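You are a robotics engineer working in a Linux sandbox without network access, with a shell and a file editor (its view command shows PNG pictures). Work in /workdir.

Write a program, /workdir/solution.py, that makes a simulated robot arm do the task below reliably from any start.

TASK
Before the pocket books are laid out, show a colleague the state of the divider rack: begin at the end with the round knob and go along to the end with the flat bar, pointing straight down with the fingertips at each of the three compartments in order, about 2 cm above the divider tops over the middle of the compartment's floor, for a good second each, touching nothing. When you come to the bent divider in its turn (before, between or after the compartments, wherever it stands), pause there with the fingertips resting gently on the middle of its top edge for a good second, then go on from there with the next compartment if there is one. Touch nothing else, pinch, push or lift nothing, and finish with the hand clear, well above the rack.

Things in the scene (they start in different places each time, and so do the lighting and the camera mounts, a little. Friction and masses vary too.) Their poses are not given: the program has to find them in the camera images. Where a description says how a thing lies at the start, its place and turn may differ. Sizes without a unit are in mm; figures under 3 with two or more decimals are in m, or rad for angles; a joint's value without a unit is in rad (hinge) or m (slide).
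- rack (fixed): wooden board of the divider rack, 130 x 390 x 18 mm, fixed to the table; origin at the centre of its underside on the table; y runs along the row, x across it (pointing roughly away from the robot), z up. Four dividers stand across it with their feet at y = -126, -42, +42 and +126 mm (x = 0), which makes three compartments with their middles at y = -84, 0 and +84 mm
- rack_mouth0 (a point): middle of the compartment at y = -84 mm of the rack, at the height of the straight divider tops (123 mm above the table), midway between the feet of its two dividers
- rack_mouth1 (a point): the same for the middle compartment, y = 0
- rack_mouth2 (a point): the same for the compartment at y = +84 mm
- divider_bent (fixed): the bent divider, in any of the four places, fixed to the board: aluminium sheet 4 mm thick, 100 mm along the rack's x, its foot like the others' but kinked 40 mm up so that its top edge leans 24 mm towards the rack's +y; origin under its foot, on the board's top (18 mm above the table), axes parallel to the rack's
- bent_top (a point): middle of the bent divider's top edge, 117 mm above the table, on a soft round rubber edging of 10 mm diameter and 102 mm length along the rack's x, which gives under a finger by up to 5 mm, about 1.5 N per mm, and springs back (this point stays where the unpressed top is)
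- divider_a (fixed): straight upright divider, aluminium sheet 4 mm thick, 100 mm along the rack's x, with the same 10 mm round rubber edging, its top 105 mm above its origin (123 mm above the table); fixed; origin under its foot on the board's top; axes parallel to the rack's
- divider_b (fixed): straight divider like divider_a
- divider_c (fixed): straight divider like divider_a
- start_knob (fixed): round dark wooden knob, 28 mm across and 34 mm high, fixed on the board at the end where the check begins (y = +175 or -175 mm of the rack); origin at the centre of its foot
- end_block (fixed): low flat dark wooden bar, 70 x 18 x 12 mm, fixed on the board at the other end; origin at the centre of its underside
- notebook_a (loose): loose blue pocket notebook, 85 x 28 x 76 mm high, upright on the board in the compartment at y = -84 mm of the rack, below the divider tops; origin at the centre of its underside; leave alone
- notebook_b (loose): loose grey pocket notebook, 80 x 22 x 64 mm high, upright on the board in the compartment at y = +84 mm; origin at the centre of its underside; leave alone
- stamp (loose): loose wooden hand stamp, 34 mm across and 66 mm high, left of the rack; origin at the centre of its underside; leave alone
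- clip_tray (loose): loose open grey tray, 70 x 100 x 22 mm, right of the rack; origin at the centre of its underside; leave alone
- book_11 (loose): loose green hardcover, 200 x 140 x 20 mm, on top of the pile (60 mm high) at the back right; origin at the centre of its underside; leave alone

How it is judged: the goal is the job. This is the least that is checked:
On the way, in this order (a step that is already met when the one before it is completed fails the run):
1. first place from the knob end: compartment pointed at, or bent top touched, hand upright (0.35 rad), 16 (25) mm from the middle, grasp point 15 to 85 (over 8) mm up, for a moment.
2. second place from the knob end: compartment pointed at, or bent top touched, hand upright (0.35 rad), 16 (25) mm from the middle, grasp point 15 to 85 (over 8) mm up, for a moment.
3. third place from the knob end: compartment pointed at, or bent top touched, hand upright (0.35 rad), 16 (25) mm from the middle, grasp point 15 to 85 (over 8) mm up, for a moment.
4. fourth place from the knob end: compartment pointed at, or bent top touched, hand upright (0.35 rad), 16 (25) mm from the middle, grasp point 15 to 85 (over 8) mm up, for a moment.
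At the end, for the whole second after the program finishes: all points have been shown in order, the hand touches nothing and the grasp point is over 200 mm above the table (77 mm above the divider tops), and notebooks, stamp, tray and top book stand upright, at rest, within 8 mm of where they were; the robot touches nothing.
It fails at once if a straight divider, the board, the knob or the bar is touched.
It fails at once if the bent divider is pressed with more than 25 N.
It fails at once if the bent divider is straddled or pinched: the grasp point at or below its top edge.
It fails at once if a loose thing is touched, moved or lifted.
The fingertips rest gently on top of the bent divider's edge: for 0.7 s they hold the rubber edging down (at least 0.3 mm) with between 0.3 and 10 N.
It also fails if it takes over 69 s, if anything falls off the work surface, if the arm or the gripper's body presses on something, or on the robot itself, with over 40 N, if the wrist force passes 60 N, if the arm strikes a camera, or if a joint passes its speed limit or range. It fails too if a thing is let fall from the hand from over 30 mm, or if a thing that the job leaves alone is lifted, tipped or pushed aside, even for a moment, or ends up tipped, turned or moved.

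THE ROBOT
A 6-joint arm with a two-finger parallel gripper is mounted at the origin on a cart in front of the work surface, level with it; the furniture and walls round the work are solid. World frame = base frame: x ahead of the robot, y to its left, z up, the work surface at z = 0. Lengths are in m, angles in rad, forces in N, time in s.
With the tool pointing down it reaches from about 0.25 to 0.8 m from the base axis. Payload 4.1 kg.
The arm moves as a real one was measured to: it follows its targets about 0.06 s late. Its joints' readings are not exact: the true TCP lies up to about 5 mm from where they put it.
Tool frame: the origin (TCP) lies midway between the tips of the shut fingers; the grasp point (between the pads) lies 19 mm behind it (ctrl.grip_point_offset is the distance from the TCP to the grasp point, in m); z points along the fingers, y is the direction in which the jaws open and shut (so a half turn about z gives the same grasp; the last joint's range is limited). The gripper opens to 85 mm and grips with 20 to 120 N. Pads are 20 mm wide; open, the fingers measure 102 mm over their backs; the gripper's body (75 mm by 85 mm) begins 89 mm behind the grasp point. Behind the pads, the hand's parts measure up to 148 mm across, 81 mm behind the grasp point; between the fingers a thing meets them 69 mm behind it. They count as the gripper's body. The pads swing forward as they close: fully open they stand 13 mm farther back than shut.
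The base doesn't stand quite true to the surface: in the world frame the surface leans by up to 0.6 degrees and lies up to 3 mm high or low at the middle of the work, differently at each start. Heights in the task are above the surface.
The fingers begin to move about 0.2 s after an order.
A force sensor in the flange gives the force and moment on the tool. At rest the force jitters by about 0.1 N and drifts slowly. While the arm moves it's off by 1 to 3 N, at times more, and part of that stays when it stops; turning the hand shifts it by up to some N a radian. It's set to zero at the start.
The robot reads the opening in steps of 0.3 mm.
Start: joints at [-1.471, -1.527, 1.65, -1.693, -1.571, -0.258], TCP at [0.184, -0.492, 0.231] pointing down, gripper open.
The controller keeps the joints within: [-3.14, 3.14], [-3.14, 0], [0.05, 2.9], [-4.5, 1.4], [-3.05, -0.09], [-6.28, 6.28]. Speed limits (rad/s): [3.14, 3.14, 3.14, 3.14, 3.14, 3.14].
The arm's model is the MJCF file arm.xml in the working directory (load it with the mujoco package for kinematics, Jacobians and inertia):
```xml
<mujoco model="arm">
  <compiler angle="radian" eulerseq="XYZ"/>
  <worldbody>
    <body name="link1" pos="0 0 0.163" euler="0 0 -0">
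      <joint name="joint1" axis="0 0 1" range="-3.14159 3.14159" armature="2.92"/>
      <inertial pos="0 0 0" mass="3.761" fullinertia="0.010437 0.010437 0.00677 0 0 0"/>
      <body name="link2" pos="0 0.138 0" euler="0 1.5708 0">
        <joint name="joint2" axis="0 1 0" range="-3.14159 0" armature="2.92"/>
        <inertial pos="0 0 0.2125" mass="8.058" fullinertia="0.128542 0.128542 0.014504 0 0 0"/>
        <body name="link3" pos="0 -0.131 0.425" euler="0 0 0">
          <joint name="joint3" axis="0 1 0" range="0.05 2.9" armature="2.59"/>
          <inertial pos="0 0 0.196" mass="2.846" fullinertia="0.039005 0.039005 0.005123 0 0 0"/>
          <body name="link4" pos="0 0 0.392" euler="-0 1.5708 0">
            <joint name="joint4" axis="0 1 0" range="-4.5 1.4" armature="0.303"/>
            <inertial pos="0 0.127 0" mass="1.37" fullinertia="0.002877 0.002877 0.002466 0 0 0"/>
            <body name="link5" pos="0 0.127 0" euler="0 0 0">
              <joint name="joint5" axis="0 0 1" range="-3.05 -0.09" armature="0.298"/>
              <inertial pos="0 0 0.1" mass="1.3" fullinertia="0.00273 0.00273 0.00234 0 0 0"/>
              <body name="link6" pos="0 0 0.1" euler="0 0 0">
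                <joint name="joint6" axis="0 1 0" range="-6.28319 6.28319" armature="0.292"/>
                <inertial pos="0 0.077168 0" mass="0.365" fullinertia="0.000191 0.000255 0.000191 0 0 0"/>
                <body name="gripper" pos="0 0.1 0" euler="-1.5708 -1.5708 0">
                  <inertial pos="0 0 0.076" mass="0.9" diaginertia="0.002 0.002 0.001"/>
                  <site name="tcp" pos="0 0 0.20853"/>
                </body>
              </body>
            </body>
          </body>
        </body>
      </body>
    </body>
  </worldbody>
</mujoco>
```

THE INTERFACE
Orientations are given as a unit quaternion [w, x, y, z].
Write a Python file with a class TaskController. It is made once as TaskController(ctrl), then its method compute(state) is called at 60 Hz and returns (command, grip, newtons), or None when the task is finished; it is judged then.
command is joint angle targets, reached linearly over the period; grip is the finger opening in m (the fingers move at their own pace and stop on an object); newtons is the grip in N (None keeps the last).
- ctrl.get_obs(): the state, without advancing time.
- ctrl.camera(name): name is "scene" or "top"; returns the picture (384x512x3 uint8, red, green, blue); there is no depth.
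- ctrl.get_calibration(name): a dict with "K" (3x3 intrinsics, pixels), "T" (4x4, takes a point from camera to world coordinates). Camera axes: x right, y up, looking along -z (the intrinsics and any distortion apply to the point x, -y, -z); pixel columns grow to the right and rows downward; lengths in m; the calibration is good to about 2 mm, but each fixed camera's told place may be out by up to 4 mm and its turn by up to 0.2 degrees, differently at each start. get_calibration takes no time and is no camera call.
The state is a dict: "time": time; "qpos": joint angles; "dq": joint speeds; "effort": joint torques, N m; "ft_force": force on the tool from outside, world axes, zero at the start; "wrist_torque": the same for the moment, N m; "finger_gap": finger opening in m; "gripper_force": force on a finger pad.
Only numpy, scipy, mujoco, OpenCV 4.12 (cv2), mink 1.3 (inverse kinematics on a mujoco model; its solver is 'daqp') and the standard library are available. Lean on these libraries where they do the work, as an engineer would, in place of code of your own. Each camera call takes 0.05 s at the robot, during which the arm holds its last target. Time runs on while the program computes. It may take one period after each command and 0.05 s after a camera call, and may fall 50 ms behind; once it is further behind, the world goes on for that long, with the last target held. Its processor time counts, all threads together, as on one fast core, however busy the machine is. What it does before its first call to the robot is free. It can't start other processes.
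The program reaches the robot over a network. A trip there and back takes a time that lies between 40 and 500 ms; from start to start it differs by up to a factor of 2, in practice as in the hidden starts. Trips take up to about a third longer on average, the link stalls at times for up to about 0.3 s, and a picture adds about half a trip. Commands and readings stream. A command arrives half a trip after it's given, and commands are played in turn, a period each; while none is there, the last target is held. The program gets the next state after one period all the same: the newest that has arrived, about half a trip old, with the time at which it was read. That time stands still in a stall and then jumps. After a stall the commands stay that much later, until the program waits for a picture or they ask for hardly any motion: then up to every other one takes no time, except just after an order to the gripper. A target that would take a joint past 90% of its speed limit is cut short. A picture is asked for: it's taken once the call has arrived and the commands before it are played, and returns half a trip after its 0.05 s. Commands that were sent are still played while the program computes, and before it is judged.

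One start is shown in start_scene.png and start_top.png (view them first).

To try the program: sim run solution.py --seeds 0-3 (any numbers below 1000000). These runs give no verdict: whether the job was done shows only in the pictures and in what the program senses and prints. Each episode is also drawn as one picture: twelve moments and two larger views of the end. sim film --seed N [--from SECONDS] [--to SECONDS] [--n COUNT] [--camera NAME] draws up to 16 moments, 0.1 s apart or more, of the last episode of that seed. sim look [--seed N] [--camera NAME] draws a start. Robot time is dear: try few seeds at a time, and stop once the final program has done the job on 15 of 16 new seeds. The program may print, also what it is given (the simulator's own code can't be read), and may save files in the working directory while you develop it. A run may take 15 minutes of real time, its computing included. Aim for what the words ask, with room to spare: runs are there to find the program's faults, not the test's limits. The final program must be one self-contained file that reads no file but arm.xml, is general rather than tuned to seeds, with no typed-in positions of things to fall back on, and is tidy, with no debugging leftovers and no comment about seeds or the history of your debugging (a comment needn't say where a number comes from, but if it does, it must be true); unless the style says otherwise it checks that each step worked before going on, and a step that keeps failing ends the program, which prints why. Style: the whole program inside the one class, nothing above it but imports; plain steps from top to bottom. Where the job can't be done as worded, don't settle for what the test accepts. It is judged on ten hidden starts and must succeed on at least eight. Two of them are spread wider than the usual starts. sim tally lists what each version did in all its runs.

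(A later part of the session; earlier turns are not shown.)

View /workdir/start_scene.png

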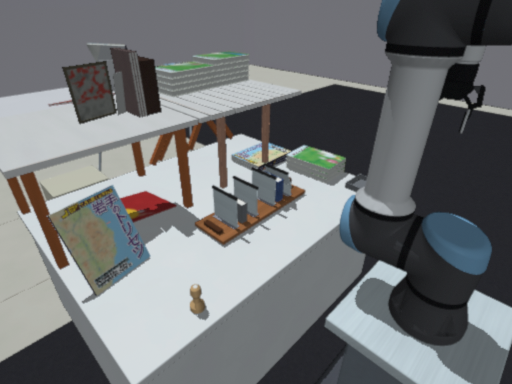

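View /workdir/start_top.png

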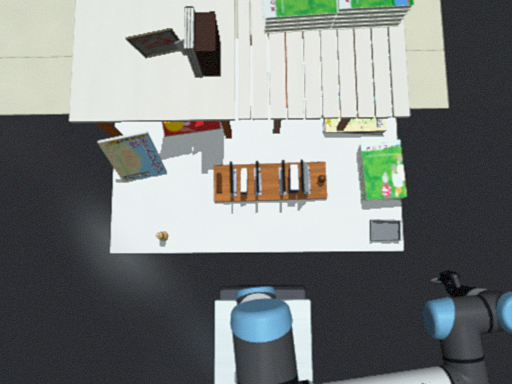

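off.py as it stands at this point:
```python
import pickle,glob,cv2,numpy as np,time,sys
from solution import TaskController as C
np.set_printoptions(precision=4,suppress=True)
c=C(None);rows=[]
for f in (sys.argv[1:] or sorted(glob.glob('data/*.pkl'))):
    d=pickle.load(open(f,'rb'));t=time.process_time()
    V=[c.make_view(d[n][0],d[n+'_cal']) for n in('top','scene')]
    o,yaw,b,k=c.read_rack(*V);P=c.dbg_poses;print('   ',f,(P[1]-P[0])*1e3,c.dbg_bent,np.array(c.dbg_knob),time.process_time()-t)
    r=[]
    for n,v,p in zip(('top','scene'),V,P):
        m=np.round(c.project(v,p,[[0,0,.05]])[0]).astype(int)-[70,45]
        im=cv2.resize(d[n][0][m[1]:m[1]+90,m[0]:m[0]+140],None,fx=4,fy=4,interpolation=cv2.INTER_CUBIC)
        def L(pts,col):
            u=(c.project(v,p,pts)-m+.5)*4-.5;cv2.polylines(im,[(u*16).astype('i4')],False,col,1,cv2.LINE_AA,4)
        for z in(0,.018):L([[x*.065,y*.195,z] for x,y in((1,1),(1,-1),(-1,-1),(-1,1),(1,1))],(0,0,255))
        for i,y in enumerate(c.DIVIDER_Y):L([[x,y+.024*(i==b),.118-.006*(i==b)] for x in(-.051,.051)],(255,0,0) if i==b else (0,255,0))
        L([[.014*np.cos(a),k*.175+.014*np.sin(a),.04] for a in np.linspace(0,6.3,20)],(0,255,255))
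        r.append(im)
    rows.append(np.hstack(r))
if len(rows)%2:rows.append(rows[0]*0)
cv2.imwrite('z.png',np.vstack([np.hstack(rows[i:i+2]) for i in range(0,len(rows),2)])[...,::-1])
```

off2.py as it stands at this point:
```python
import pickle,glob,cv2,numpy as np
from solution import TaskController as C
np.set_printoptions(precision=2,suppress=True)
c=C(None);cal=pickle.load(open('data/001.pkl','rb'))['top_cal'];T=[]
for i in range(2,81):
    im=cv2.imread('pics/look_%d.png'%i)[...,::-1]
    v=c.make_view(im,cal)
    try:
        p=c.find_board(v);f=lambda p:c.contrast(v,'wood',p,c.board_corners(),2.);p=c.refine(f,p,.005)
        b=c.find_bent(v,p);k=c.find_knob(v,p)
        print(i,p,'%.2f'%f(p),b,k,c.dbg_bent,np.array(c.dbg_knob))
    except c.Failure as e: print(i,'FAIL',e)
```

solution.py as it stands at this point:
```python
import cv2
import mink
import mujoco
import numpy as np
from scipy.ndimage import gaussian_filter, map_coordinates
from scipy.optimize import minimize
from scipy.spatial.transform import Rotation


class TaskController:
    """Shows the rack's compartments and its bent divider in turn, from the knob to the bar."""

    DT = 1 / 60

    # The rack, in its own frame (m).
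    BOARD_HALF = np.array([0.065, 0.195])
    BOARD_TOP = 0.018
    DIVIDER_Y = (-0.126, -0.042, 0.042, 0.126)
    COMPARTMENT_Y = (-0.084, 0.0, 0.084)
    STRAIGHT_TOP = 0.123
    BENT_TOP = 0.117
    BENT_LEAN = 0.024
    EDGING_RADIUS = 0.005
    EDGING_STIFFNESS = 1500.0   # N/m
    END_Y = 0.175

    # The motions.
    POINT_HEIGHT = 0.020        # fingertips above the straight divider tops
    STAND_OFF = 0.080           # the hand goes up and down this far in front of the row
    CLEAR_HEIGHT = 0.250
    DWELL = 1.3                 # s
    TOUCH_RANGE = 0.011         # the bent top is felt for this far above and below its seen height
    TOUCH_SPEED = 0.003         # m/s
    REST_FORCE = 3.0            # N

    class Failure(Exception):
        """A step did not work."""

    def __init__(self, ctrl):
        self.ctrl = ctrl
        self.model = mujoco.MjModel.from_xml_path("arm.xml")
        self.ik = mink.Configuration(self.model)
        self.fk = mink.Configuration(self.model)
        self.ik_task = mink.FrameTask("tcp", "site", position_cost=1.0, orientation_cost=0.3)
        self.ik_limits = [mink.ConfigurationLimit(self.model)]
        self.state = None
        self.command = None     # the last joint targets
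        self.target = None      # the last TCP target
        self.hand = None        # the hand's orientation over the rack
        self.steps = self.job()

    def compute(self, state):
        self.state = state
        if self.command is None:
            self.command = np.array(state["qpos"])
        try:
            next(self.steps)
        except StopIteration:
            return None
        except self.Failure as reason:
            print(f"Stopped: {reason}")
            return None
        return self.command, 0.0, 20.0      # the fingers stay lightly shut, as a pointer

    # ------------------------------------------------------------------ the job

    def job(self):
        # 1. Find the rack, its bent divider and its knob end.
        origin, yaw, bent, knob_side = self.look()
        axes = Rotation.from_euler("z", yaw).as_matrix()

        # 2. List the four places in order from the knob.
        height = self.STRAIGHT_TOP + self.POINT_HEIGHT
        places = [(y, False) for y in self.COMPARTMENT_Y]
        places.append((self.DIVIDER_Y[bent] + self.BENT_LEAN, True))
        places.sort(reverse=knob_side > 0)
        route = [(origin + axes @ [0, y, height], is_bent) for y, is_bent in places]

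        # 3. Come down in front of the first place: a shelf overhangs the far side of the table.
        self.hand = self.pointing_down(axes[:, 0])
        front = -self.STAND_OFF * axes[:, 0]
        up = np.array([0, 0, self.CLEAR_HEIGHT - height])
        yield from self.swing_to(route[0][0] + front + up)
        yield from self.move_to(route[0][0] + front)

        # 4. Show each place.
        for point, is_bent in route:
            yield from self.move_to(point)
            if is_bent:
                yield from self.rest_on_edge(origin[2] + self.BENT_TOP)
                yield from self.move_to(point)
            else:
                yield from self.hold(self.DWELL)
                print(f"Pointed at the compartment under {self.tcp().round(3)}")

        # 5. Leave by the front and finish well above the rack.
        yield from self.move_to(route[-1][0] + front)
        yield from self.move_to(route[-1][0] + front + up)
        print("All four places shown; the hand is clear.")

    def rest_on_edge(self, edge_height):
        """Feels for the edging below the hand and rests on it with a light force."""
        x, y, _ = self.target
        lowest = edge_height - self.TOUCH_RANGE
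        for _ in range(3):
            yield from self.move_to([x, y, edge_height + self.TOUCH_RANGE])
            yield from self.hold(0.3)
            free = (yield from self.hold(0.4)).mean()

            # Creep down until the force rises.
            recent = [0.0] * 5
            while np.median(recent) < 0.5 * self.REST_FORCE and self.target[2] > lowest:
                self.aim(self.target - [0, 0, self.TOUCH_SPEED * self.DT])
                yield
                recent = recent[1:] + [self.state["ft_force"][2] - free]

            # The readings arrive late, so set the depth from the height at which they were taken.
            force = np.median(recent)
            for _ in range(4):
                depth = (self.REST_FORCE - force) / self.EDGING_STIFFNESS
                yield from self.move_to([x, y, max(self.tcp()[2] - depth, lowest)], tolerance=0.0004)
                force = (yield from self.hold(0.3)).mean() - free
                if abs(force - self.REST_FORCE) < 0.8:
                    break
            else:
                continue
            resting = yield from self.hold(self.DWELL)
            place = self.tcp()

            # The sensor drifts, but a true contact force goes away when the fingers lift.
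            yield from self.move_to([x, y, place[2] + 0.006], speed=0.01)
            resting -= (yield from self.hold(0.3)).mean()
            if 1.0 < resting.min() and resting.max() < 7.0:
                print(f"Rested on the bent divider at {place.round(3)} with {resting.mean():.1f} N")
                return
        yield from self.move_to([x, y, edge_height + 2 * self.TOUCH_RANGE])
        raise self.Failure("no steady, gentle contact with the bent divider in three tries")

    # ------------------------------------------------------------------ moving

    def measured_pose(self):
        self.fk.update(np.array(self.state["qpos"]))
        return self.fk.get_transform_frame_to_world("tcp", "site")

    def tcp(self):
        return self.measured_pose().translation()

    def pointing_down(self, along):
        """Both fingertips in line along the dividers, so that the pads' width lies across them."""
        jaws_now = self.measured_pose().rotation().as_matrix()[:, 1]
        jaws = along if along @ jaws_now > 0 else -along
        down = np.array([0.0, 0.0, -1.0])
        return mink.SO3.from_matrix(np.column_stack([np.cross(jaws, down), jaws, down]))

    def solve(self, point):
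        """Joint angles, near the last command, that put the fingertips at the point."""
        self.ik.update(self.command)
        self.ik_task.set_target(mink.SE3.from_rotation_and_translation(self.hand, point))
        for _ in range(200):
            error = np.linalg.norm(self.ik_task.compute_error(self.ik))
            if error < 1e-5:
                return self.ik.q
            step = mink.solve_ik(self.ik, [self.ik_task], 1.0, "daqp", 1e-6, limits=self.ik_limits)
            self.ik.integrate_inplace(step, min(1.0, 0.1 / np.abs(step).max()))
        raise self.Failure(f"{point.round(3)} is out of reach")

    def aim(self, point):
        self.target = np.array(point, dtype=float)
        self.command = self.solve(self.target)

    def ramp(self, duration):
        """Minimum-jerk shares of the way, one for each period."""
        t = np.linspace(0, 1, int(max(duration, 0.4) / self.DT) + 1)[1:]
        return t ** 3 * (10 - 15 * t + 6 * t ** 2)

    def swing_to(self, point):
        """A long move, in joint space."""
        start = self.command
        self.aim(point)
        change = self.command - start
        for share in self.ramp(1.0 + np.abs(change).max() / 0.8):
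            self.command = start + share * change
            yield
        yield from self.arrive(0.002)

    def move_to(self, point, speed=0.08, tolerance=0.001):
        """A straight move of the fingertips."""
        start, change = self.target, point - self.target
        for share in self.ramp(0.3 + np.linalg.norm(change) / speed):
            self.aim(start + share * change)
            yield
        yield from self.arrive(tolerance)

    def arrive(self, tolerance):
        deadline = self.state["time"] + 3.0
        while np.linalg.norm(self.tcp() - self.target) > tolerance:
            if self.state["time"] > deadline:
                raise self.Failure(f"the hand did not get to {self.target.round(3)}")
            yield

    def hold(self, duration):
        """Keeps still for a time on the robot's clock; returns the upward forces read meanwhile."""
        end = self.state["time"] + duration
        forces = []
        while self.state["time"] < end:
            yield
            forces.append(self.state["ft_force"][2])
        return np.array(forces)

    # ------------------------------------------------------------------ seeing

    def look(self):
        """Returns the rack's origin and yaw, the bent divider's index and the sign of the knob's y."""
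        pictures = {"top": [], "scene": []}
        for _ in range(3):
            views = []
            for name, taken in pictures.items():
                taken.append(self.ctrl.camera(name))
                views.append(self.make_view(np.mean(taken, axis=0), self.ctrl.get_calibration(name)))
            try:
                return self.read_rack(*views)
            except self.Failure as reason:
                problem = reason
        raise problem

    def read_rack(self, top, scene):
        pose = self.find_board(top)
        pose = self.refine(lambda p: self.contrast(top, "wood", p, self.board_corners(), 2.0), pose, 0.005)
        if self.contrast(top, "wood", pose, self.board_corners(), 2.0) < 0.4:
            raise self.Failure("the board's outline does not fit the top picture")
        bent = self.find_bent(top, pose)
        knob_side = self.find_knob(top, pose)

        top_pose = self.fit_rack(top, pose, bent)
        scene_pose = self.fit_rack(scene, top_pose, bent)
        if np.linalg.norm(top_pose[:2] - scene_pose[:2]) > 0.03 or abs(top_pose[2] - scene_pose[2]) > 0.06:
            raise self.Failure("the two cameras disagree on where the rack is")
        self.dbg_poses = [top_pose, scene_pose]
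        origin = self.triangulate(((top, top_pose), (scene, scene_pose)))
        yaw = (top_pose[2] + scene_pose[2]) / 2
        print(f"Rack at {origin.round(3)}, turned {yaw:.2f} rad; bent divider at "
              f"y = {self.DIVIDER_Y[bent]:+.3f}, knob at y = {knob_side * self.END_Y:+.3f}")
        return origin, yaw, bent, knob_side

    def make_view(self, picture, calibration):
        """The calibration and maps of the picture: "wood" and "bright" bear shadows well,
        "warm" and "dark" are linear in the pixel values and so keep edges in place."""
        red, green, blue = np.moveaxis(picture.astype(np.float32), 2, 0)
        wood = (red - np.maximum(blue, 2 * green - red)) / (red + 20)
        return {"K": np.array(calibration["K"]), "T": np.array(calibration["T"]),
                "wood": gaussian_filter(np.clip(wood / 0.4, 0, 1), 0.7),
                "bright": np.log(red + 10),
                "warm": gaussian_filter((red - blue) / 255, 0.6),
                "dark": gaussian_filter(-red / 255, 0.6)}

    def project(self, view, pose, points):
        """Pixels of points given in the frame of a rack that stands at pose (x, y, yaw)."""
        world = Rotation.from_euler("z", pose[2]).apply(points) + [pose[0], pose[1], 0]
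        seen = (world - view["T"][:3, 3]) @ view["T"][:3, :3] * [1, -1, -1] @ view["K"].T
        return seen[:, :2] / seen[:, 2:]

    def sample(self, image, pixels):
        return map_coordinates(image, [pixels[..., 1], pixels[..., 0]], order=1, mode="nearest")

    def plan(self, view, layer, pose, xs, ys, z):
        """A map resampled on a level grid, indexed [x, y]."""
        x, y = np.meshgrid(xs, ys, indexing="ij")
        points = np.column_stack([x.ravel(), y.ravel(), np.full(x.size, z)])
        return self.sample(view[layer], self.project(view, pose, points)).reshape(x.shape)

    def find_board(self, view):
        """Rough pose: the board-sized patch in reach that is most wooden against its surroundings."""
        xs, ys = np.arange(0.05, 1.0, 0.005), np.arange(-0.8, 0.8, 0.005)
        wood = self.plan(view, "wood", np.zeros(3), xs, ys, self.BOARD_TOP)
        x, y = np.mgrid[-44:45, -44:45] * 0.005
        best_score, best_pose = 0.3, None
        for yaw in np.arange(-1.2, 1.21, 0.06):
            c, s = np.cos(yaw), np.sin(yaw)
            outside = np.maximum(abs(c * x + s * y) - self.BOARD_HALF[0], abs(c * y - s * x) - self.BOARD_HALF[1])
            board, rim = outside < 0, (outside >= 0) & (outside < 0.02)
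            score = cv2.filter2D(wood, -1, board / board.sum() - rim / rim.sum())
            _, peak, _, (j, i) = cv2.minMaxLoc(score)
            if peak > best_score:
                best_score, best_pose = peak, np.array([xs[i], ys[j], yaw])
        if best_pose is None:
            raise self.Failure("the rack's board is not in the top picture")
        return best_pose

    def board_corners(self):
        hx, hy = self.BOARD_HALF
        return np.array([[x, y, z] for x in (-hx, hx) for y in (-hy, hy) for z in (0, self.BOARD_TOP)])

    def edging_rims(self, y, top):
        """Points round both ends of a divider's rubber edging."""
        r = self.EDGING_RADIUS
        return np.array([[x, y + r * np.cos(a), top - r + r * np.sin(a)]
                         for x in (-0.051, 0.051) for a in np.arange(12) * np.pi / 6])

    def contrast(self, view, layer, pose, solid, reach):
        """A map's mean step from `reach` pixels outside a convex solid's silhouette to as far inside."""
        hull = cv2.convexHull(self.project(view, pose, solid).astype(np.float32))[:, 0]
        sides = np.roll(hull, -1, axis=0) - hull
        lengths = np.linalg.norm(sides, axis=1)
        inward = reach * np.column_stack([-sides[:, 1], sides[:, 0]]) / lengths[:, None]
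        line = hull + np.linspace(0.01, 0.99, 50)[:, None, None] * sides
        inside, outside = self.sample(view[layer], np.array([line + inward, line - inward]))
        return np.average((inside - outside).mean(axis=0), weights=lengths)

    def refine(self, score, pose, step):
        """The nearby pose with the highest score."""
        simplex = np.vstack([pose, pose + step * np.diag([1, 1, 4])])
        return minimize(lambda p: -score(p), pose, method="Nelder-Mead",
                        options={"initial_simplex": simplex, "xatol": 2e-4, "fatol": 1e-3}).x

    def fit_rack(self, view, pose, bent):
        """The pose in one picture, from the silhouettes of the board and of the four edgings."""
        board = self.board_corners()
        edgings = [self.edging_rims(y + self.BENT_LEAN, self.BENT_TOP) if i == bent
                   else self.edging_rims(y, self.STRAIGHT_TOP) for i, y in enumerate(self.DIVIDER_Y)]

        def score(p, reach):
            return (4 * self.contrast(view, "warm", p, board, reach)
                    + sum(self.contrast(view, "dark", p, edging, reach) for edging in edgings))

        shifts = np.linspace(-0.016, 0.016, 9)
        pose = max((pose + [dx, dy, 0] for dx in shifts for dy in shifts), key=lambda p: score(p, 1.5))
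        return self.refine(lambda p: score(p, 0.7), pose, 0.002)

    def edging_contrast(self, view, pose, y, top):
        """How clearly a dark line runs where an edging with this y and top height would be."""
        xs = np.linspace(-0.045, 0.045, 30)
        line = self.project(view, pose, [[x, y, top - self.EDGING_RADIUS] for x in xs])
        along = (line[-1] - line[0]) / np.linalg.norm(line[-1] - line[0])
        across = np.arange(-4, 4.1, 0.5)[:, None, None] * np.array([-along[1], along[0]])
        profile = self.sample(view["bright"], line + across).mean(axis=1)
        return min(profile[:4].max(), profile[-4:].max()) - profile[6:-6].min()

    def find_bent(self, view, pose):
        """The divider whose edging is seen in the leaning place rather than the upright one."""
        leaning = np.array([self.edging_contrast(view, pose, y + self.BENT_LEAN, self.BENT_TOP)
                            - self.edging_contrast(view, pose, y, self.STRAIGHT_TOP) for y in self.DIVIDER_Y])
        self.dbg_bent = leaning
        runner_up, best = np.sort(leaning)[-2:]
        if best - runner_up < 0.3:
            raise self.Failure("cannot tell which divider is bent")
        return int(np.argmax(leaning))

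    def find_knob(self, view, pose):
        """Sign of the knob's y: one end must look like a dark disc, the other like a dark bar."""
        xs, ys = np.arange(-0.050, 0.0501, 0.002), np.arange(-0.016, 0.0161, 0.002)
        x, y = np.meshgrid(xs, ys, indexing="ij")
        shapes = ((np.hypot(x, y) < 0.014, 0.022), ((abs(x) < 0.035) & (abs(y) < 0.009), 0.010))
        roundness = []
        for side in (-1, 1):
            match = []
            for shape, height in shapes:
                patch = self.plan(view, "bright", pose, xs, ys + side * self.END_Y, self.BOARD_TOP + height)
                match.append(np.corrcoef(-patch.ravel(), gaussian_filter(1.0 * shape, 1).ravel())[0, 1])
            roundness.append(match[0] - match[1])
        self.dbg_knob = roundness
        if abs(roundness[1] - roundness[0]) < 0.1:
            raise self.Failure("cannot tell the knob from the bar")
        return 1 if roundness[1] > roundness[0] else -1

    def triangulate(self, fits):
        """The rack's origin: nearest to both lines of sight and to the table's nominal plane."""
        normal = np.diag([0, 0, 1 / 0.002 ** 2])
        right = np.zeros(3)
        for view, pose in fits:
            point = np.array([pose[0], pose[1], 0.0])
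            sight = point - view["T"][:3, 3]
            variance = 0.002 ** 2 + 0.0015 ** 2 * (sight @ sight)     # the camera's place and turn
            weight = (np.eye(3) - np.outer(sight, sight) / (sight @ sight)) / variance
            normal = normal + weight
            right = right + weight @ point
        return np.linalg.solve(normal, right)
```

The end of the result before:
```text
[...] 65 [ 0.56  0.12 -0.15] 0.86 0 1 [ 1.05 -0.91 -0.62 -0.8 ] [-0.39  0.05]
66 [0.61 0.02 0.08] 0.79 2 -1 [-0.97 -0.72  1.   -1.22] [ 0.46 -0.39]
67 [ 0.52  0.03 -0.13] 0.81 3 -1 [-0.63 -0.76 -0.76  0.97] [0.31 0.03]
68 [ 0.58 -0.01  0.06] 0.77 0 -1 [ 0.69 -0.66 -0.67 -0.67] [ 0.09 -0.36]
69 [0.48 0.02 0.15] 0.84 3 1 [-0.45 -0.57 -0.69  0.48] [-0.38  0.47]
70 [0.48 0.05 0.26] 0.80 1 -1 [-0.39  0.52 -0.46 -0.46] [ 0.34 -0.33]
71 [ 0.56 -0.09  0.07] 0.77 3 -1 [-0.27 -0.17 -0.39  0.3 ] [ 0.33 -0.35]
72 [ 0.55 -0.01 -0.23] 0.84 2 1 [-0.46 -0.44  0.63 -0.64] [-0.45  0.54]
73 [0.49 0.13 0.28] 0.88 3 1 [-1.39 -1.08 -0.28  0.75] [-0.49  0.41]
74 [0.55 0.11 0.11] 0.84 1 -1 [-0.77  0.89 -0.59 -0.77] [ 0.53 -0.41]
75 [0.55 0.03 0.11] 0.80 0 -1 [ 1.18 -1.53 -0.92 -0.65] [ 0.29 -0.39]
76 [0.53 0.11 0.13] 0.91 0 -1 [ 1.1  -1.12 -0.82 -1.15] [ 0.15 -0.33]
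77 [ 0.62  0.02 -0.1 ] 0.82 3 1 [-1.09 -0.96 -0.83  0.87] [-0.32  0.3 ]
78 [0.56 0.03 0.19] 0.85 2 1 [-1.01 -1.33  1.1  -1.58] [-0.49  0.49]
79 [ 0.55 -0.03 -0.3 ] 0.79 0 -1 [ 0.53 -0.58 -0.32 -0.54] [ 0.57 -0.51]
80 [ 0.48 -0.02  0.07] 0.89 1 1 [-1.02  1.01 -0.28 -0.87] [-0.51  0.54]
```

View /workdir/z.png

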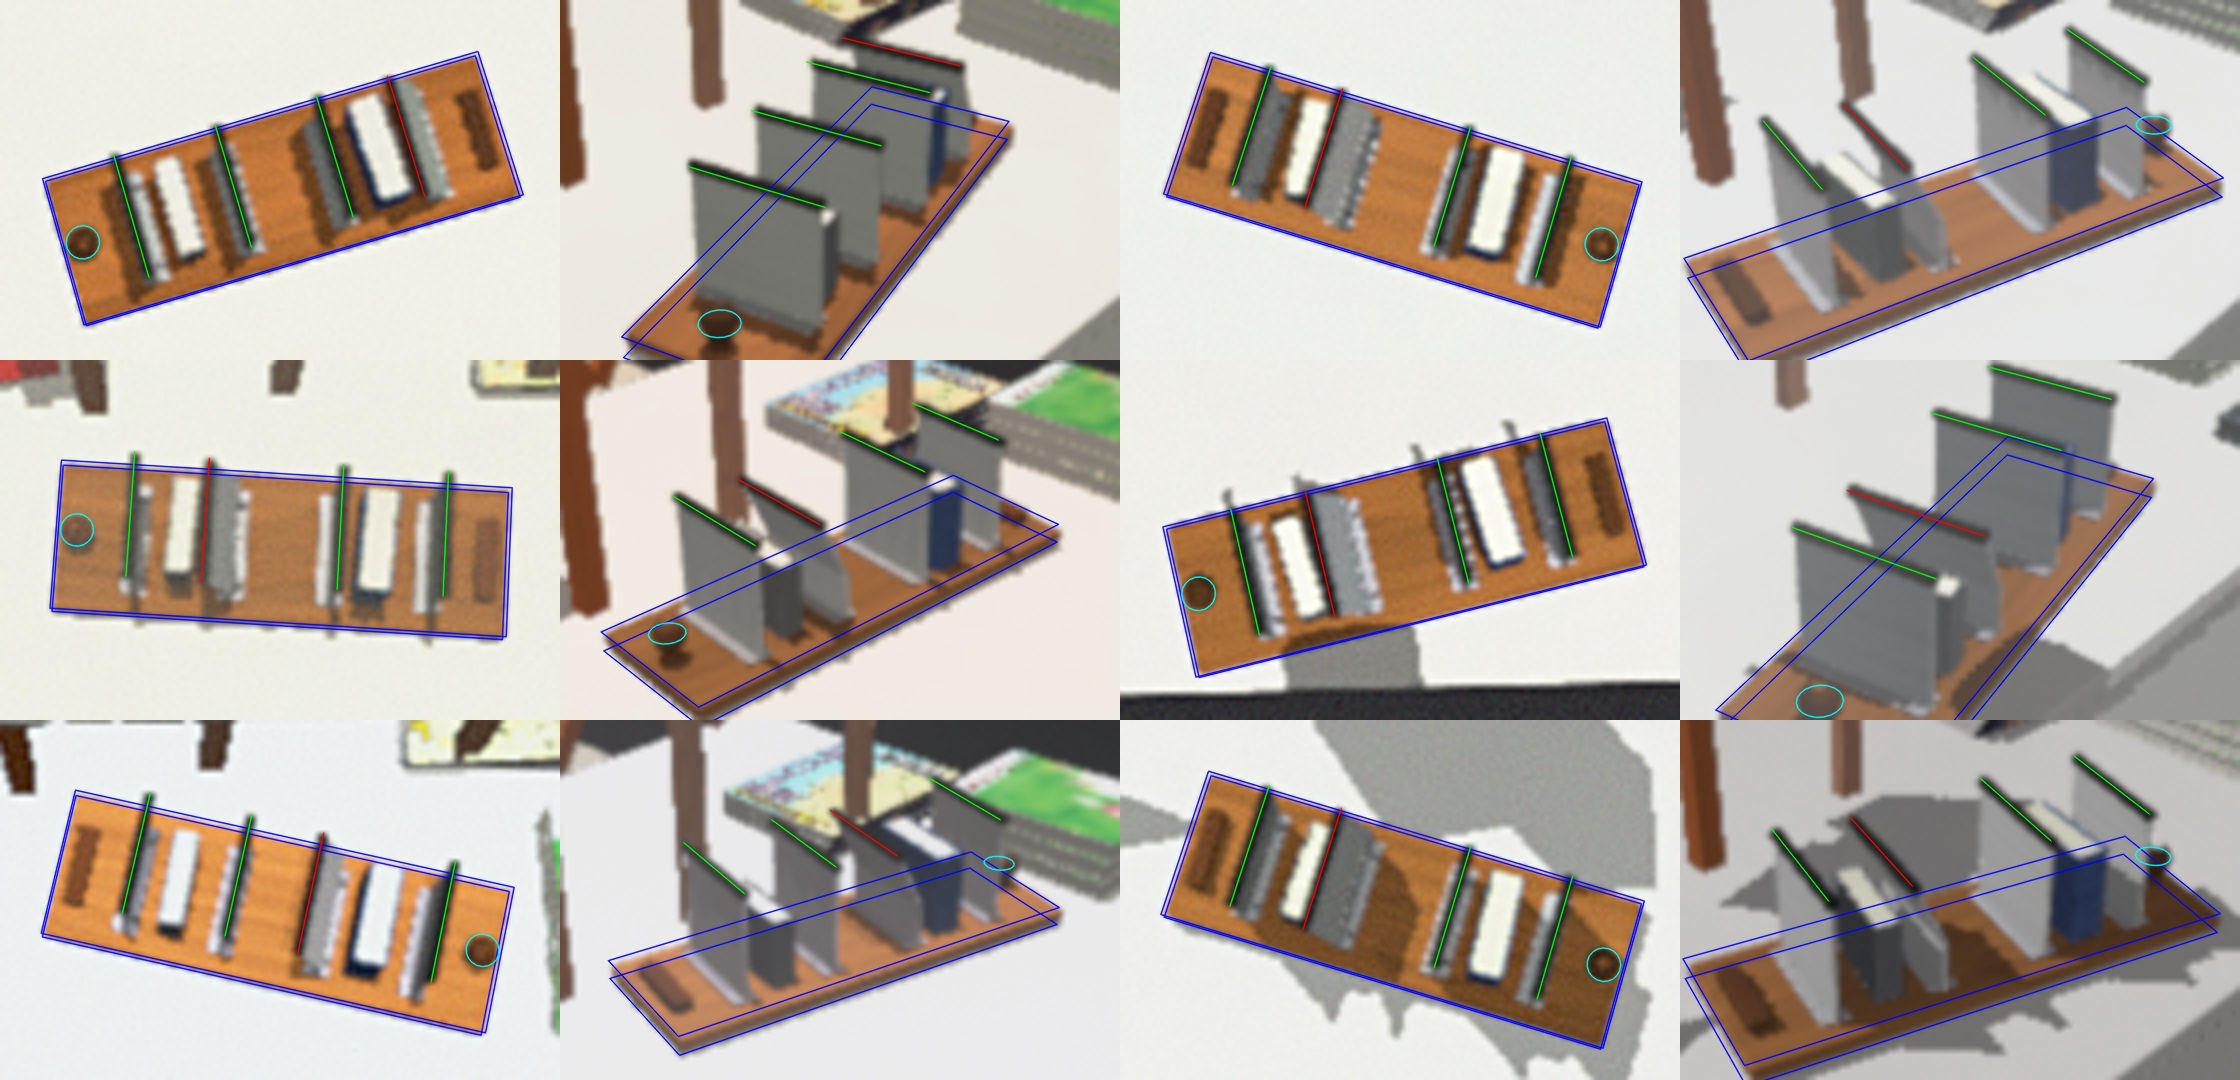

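```bash
cd /workdir; cat > z3.py <<'E'
import pickle,cv2,numpy as np
from solution import TaskController as C
np.set_printoptions(precision=3,suppress=True)
c=C(None);R=[]
S=8
def draw(img,v,p,b):
    m=np.round(c.project(v,p,[[0,0,.05]])[0]).astype(int)-[62,42]
    im=cv2.resize(img[m[1]:m[1]+90,m[0]:m[0]+124],None,fx=S,fy=S,interpolation=cv2.INTER_CUBIC)
    for sol in [c.board_corners()]+[c.edging_rims(y+.024*(i==b),.123-.006*(i==b)) for i,y in enumerate(c.DIVIDER_Y)]:
        u=(cv2.convexHull(c.project(v,p,sol).astype('f4'))[:,0]-m+.5)*S-.5
        cv2.polylines(im,[(u*16).astype('i4')],True,(0,255,0),1,cv2.LINE_AA,4)
    return im
for f in('000','619','980'):
    d=pickle.load(open('data/%s.pkl'%f,'rb'))
    V=[c.make_view(d[n][0],d[n+'_cal']) for n in('top','scene')]
    o,yaw,b,k=c.read_rack(*V);R.append(draw(d['scene'][0],V[1],c.dbg_poses[1],b))
im=cv2.imread('pics/look_35.png')[...,::-1].copy();v=c.make_view(im,pickle.load(open('data/001.pkl','rb'))['top_cal'])
p=c.find_board(v);p=c.refine(lambda p:c.contrast(v,'wood',p,c.board_corners(),2.),p,.005)
try:c.find_bent(v,p)
except Exception:print(p,c.dbg_bent)
R.append(draw(im,v,p,-1))
cv2.imwrite('z.png',np.vstack([np.hstack(R[:2]),np.hstack(R[2:])])[...,::-1])
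E
python3 z3.py
```

View /workdir/z.png

```text
Rack at [0.503 0.015 0.   ], turned 0.28 rad; bent divider at y = -0.126, knob at y = +0.175
Rack at [ 0.584 -0.047  0.001], turned -0.08 rad; bent divider at y = +0.042, knob at y = +0.175
Rack at [ 0.594 -0.107  0.002], turned -0.25 rad; bent divider at y = -0.042, knob at y = -0.175
[0.508 0.099 0.268] [ 0.07  -0.362  0.365 -0.384]
```

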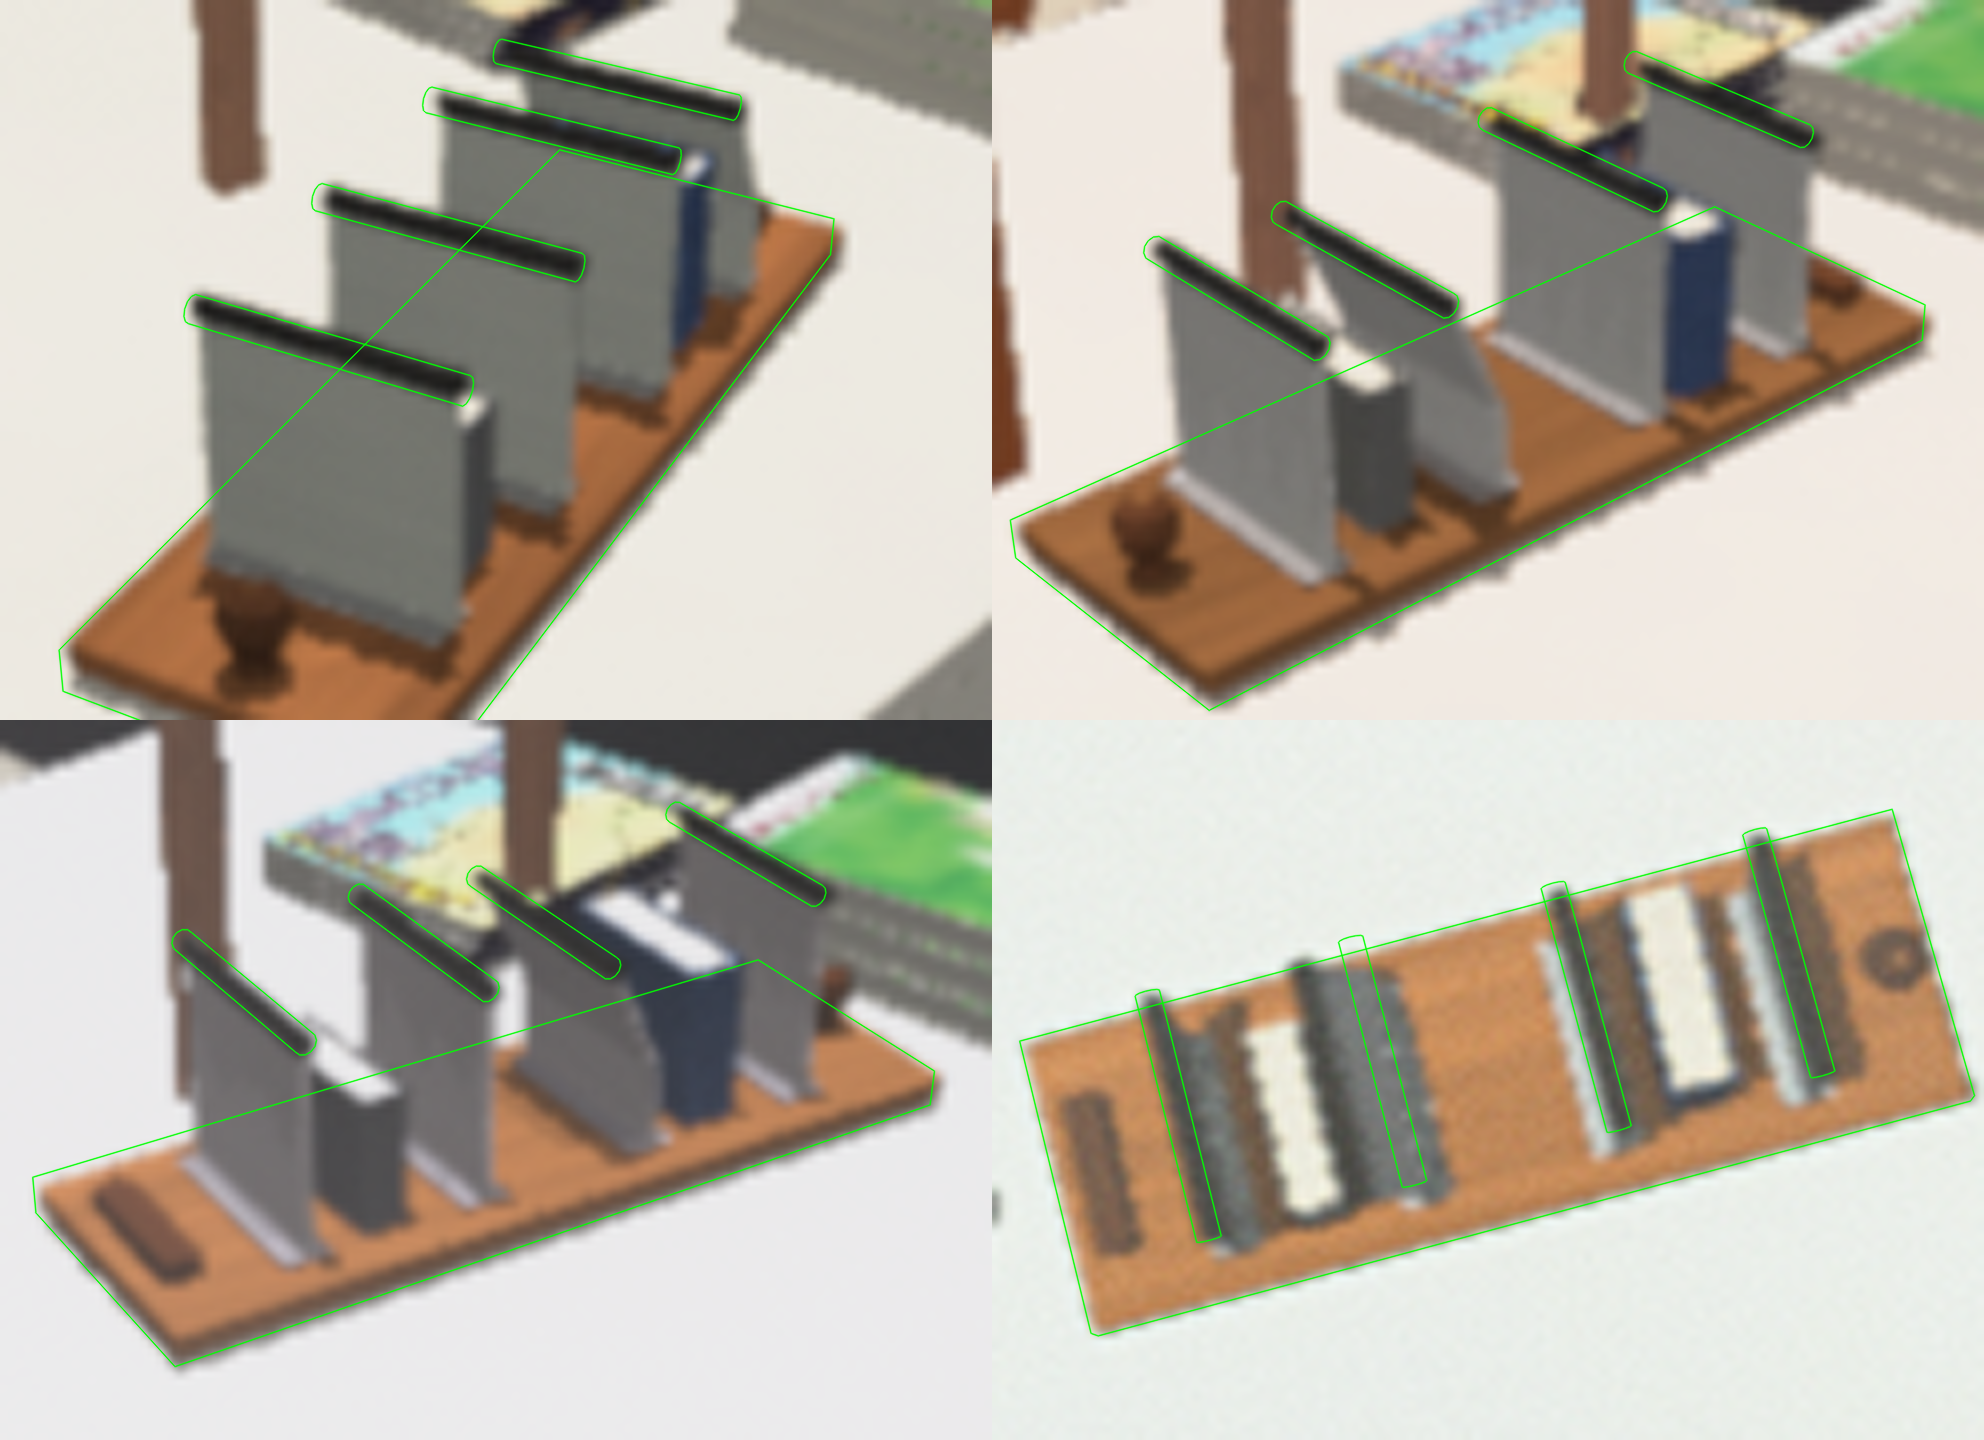

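```bash
cd /workdir; python3 - <<'E'
s=open('solution.py').read()
s=s.replace('''        bent = self.find_bent(top, pose)
        knob_side = self.find_knob(top, pose)

        top_pose = self.fit_rack(top, pose, bent)
        scene_pose = self.fit_rack(scene, top_pose, bent)
''','''        top_pose = self.fit_rack(top, pose)
        scene_pose = self.fit_rack(scene, top_pose)
''')
s=s.replace('''        origin = self.triangulate(((top, top_pose), (scene, scene_pose)))
''','''        fits = ((top, top_pose), (scene, scene_pose))
        bent = self.find_bent(fits)
        knob_side = self.find_knob(top, top_pose)
        origin = self.triangulate(fits)
''')
s=s.replace('''[[x, y, z] for x in (-hx, hx) for y in (-hy, hy) for z in (0, self.BOARD_TOP)]''','''[[x, y, self.BOARD_TOP] for x in (-hx, hx) for y in (-hy, hy)]''')
a=s.index("    def fit_rack(");b=s.index("        shifts =")
s=s[:a]+'''    def fit_rack(self, view, pose):
        """The pose in one picture, from the board's top face and the four edgings, upright or leaning."""
        board = self.board_corners()
        dividers = [(self.edging_rims(y, self.STRAIGHT_TOP), self.edging_rims(y + self.BENT_LEAN, self.BENT_TOP))
                    for y in self.DIVIDER_Y]

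        def score(p, reach):
            edgings = [max(self.contrast(view, "dark", p, edging, reach) for edging in either) for either in dividers]
            return 4 * self.contrast(view, "warm", p, board, reach) + sum(edgings)

'''+s[b:]
a=s.index("    def find_bent(");b=s.index("        self.dbg_bent")
s=s[:a]+'''    def find_bent(self, fits):
        """The divider whose edging is seen in the leaning place rather than the upright one."""
        leaning = np.array([sum(self.edging_contrast(view, pose, y + self.BENT_LEAN, self.BENT_TOP)
                                - self.edging_contrast(view, pose, y, self.STRAIGHT_TOP)
                                for view, pose in fits) for y in self.DIVIDER_Y])
'''+s[b:]
open('solution.py','w').write(s)
E
python3 off.py; sed -i 's/c.find_bent(v,p)/c.find_bent([(v,p)])/' z3.py off2.py; python3 z3.py >/dev/null
cat > mkdbg.py <<'E'
s=open('solution.py').read().replace('class TaskController:','class Base:')
s+='''
import pickle
class TaskController(Base):
    def __init__(s,c):
        super().__init__(c); s.log=[]; s.d={}; s.shots=[]
    def make_view(s,p,cal):
        n='top' if cal['T'][2,3]>1 else 'scene'
        s.d[n]=[p.astype('u1')]; s.d[n+'_cal']=cal
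        return super().make_view(p,cal)
    def read_rack(s,*a):
        r=super().read_rack(*a); s.d['rack']=r; return r
    def hold(s,t):
        r=yield from super().hold(t)
        if t==s.DWELL and SHOTS: s.shots.append((s.tcp(),s.ctrl.camera('scene')))
        return r
    def compute(s,st):
        r=super().compute(st)
        s.log.append([st['time'],*s.tcp(),*(s.target if s.target is not None else [np.nan]*3),*st['ft_force'],*st['wrist_torque'],st['finger_gap']])
        if r is None:
            s.d['log']=np.array(s.log); s.d['shots']=s.shots
            k='run%06d'%(int(abs(s.d['top_cal']['T'][0,3])*1e9)%1000000); print(k)
            pickle.dump(s.d,open('data/%s.pkl'%k,'wb'))
        return r
SHOTS=True
'''
open('dbg.py','w').write(s)
E
python3 mkdbg.py; sim run dbg.py --seeds 0,4
```

View /workdir/z.png

```text
Rack at [0.501 0.014 0.   ], turned 0.27 rad; bent divider at y = -0.126, knob at y = +0.175
    data/000.pkl [0.4796 0.0722 6.307 ] [ 2.2529 -1.8987 -1.9087 -2.2097] [-0.5085  0.543 ] 1.3200571710000002
Rack at [ 0.506  0.036 -0.   ], turned -0.30 rad; bent divider at y = +0.042, knob at y = -0.175
    data/001.pkl [-7.079  -2.2405 -6.8607] [-0.7453 -1.3798  1.965  -1.5915] [ 0.5325 -0.5451] 1.330891033
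Rack at [ 0.581 -0.047  0.   ], turned -0.09 rad; bent divider at y = +0.042, knob at y = +0.175
    data/619.pkl [ 5.7638  0.7623 -7.9711] [-1.5749 -1.5623  1.4125 -1.624 ] [-0.4547  0.3147] 1.3247777859999998
Rack at [0.425 0.054 0.   ], turned 0.22 rad; bent divider at y = +0.042, knob at y = +0.175
    data/697.pkl [ 0.1957 -1.2343 -0.4941] [-1.4487 -1.5595  1.6538 -1.84  ] [-0.5029  0.3566] 1.3215842889999996
Rack at [ 0.591 -0.107  0.001], turned -0.25 rad; bent divider at y = -0.042, knob at y = -0.175
    data/980.pkl [ 7.5627 -2.4635  1.7985] [-1.6544  2.0425 -2.1682 -1.8206] [ 0.4834 -0.5332] 1.3336815929999997
Rack at [ 0.471  0.047 -0.001], turned -0.28 rad; bent divider at y = +0.042, knob at y = -0.175
    data/983.pkl [-2.8183  6.5409 -3.3846] [-1.9001 -2.1757  1.7968 -1.7104] [ 0.4485 -0.3659] 1.3106599039999995
seed 0: ran (28.97 s, 0.73 s of it while the program computed)
  peaks (forces smoothed over 0.04 s; joint_speed as a share of its limit): {'wrist_N': 3.2, 'joint_speed': 0.33}
  printed:
    Rack at [ 0.506  0.036 -0.   ], turned -0.30 rad; bent divider at y = +0.042, knob at y = -0.175
    Pointed at the compartment under [ 0.482 -0.044  0.143]
    Pointed at the compartment under [0.506 0.036 0.143]
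    Rested on the bent divider at [0.525 0.099 0.12 ] with 3.3 N
    Pointed at the compartment under [0.531 0.117 0.143]
    All four places shown; the hand is clear.
    run704821
seed 4: ran (28.14 s, 0.73 s of it while the program computed)
  peaks (forces smoothed over 0.04 s; joint_speed as a share of its limit): {'wrist_N': 2.36, 'joint_speed': 0.31}
  printed:
    Rack at [ 0.591 -0.107  0.001], turned -0.25 rad; bent divider at y = -0.042, knob at y = -0.175
    Pointed at the compartment under [ 0.57  -0.188  0.144]
    Rested on the bent divider at [ 0.587 -0.124  0.121] with 3.0 N
    Pointed at the compartment under [ 0.591 -0.107  0.144]
    Pointed at the compartment under [ 0.612 -0.025  0.144]
    All four places shown; the hand is clear.
    run680000
seed 0 drawn, picture: /workdir/pics/film_8_0.png
seed 4 drawn, picture: /workdir/pics/film_8_4.png
2 run
```

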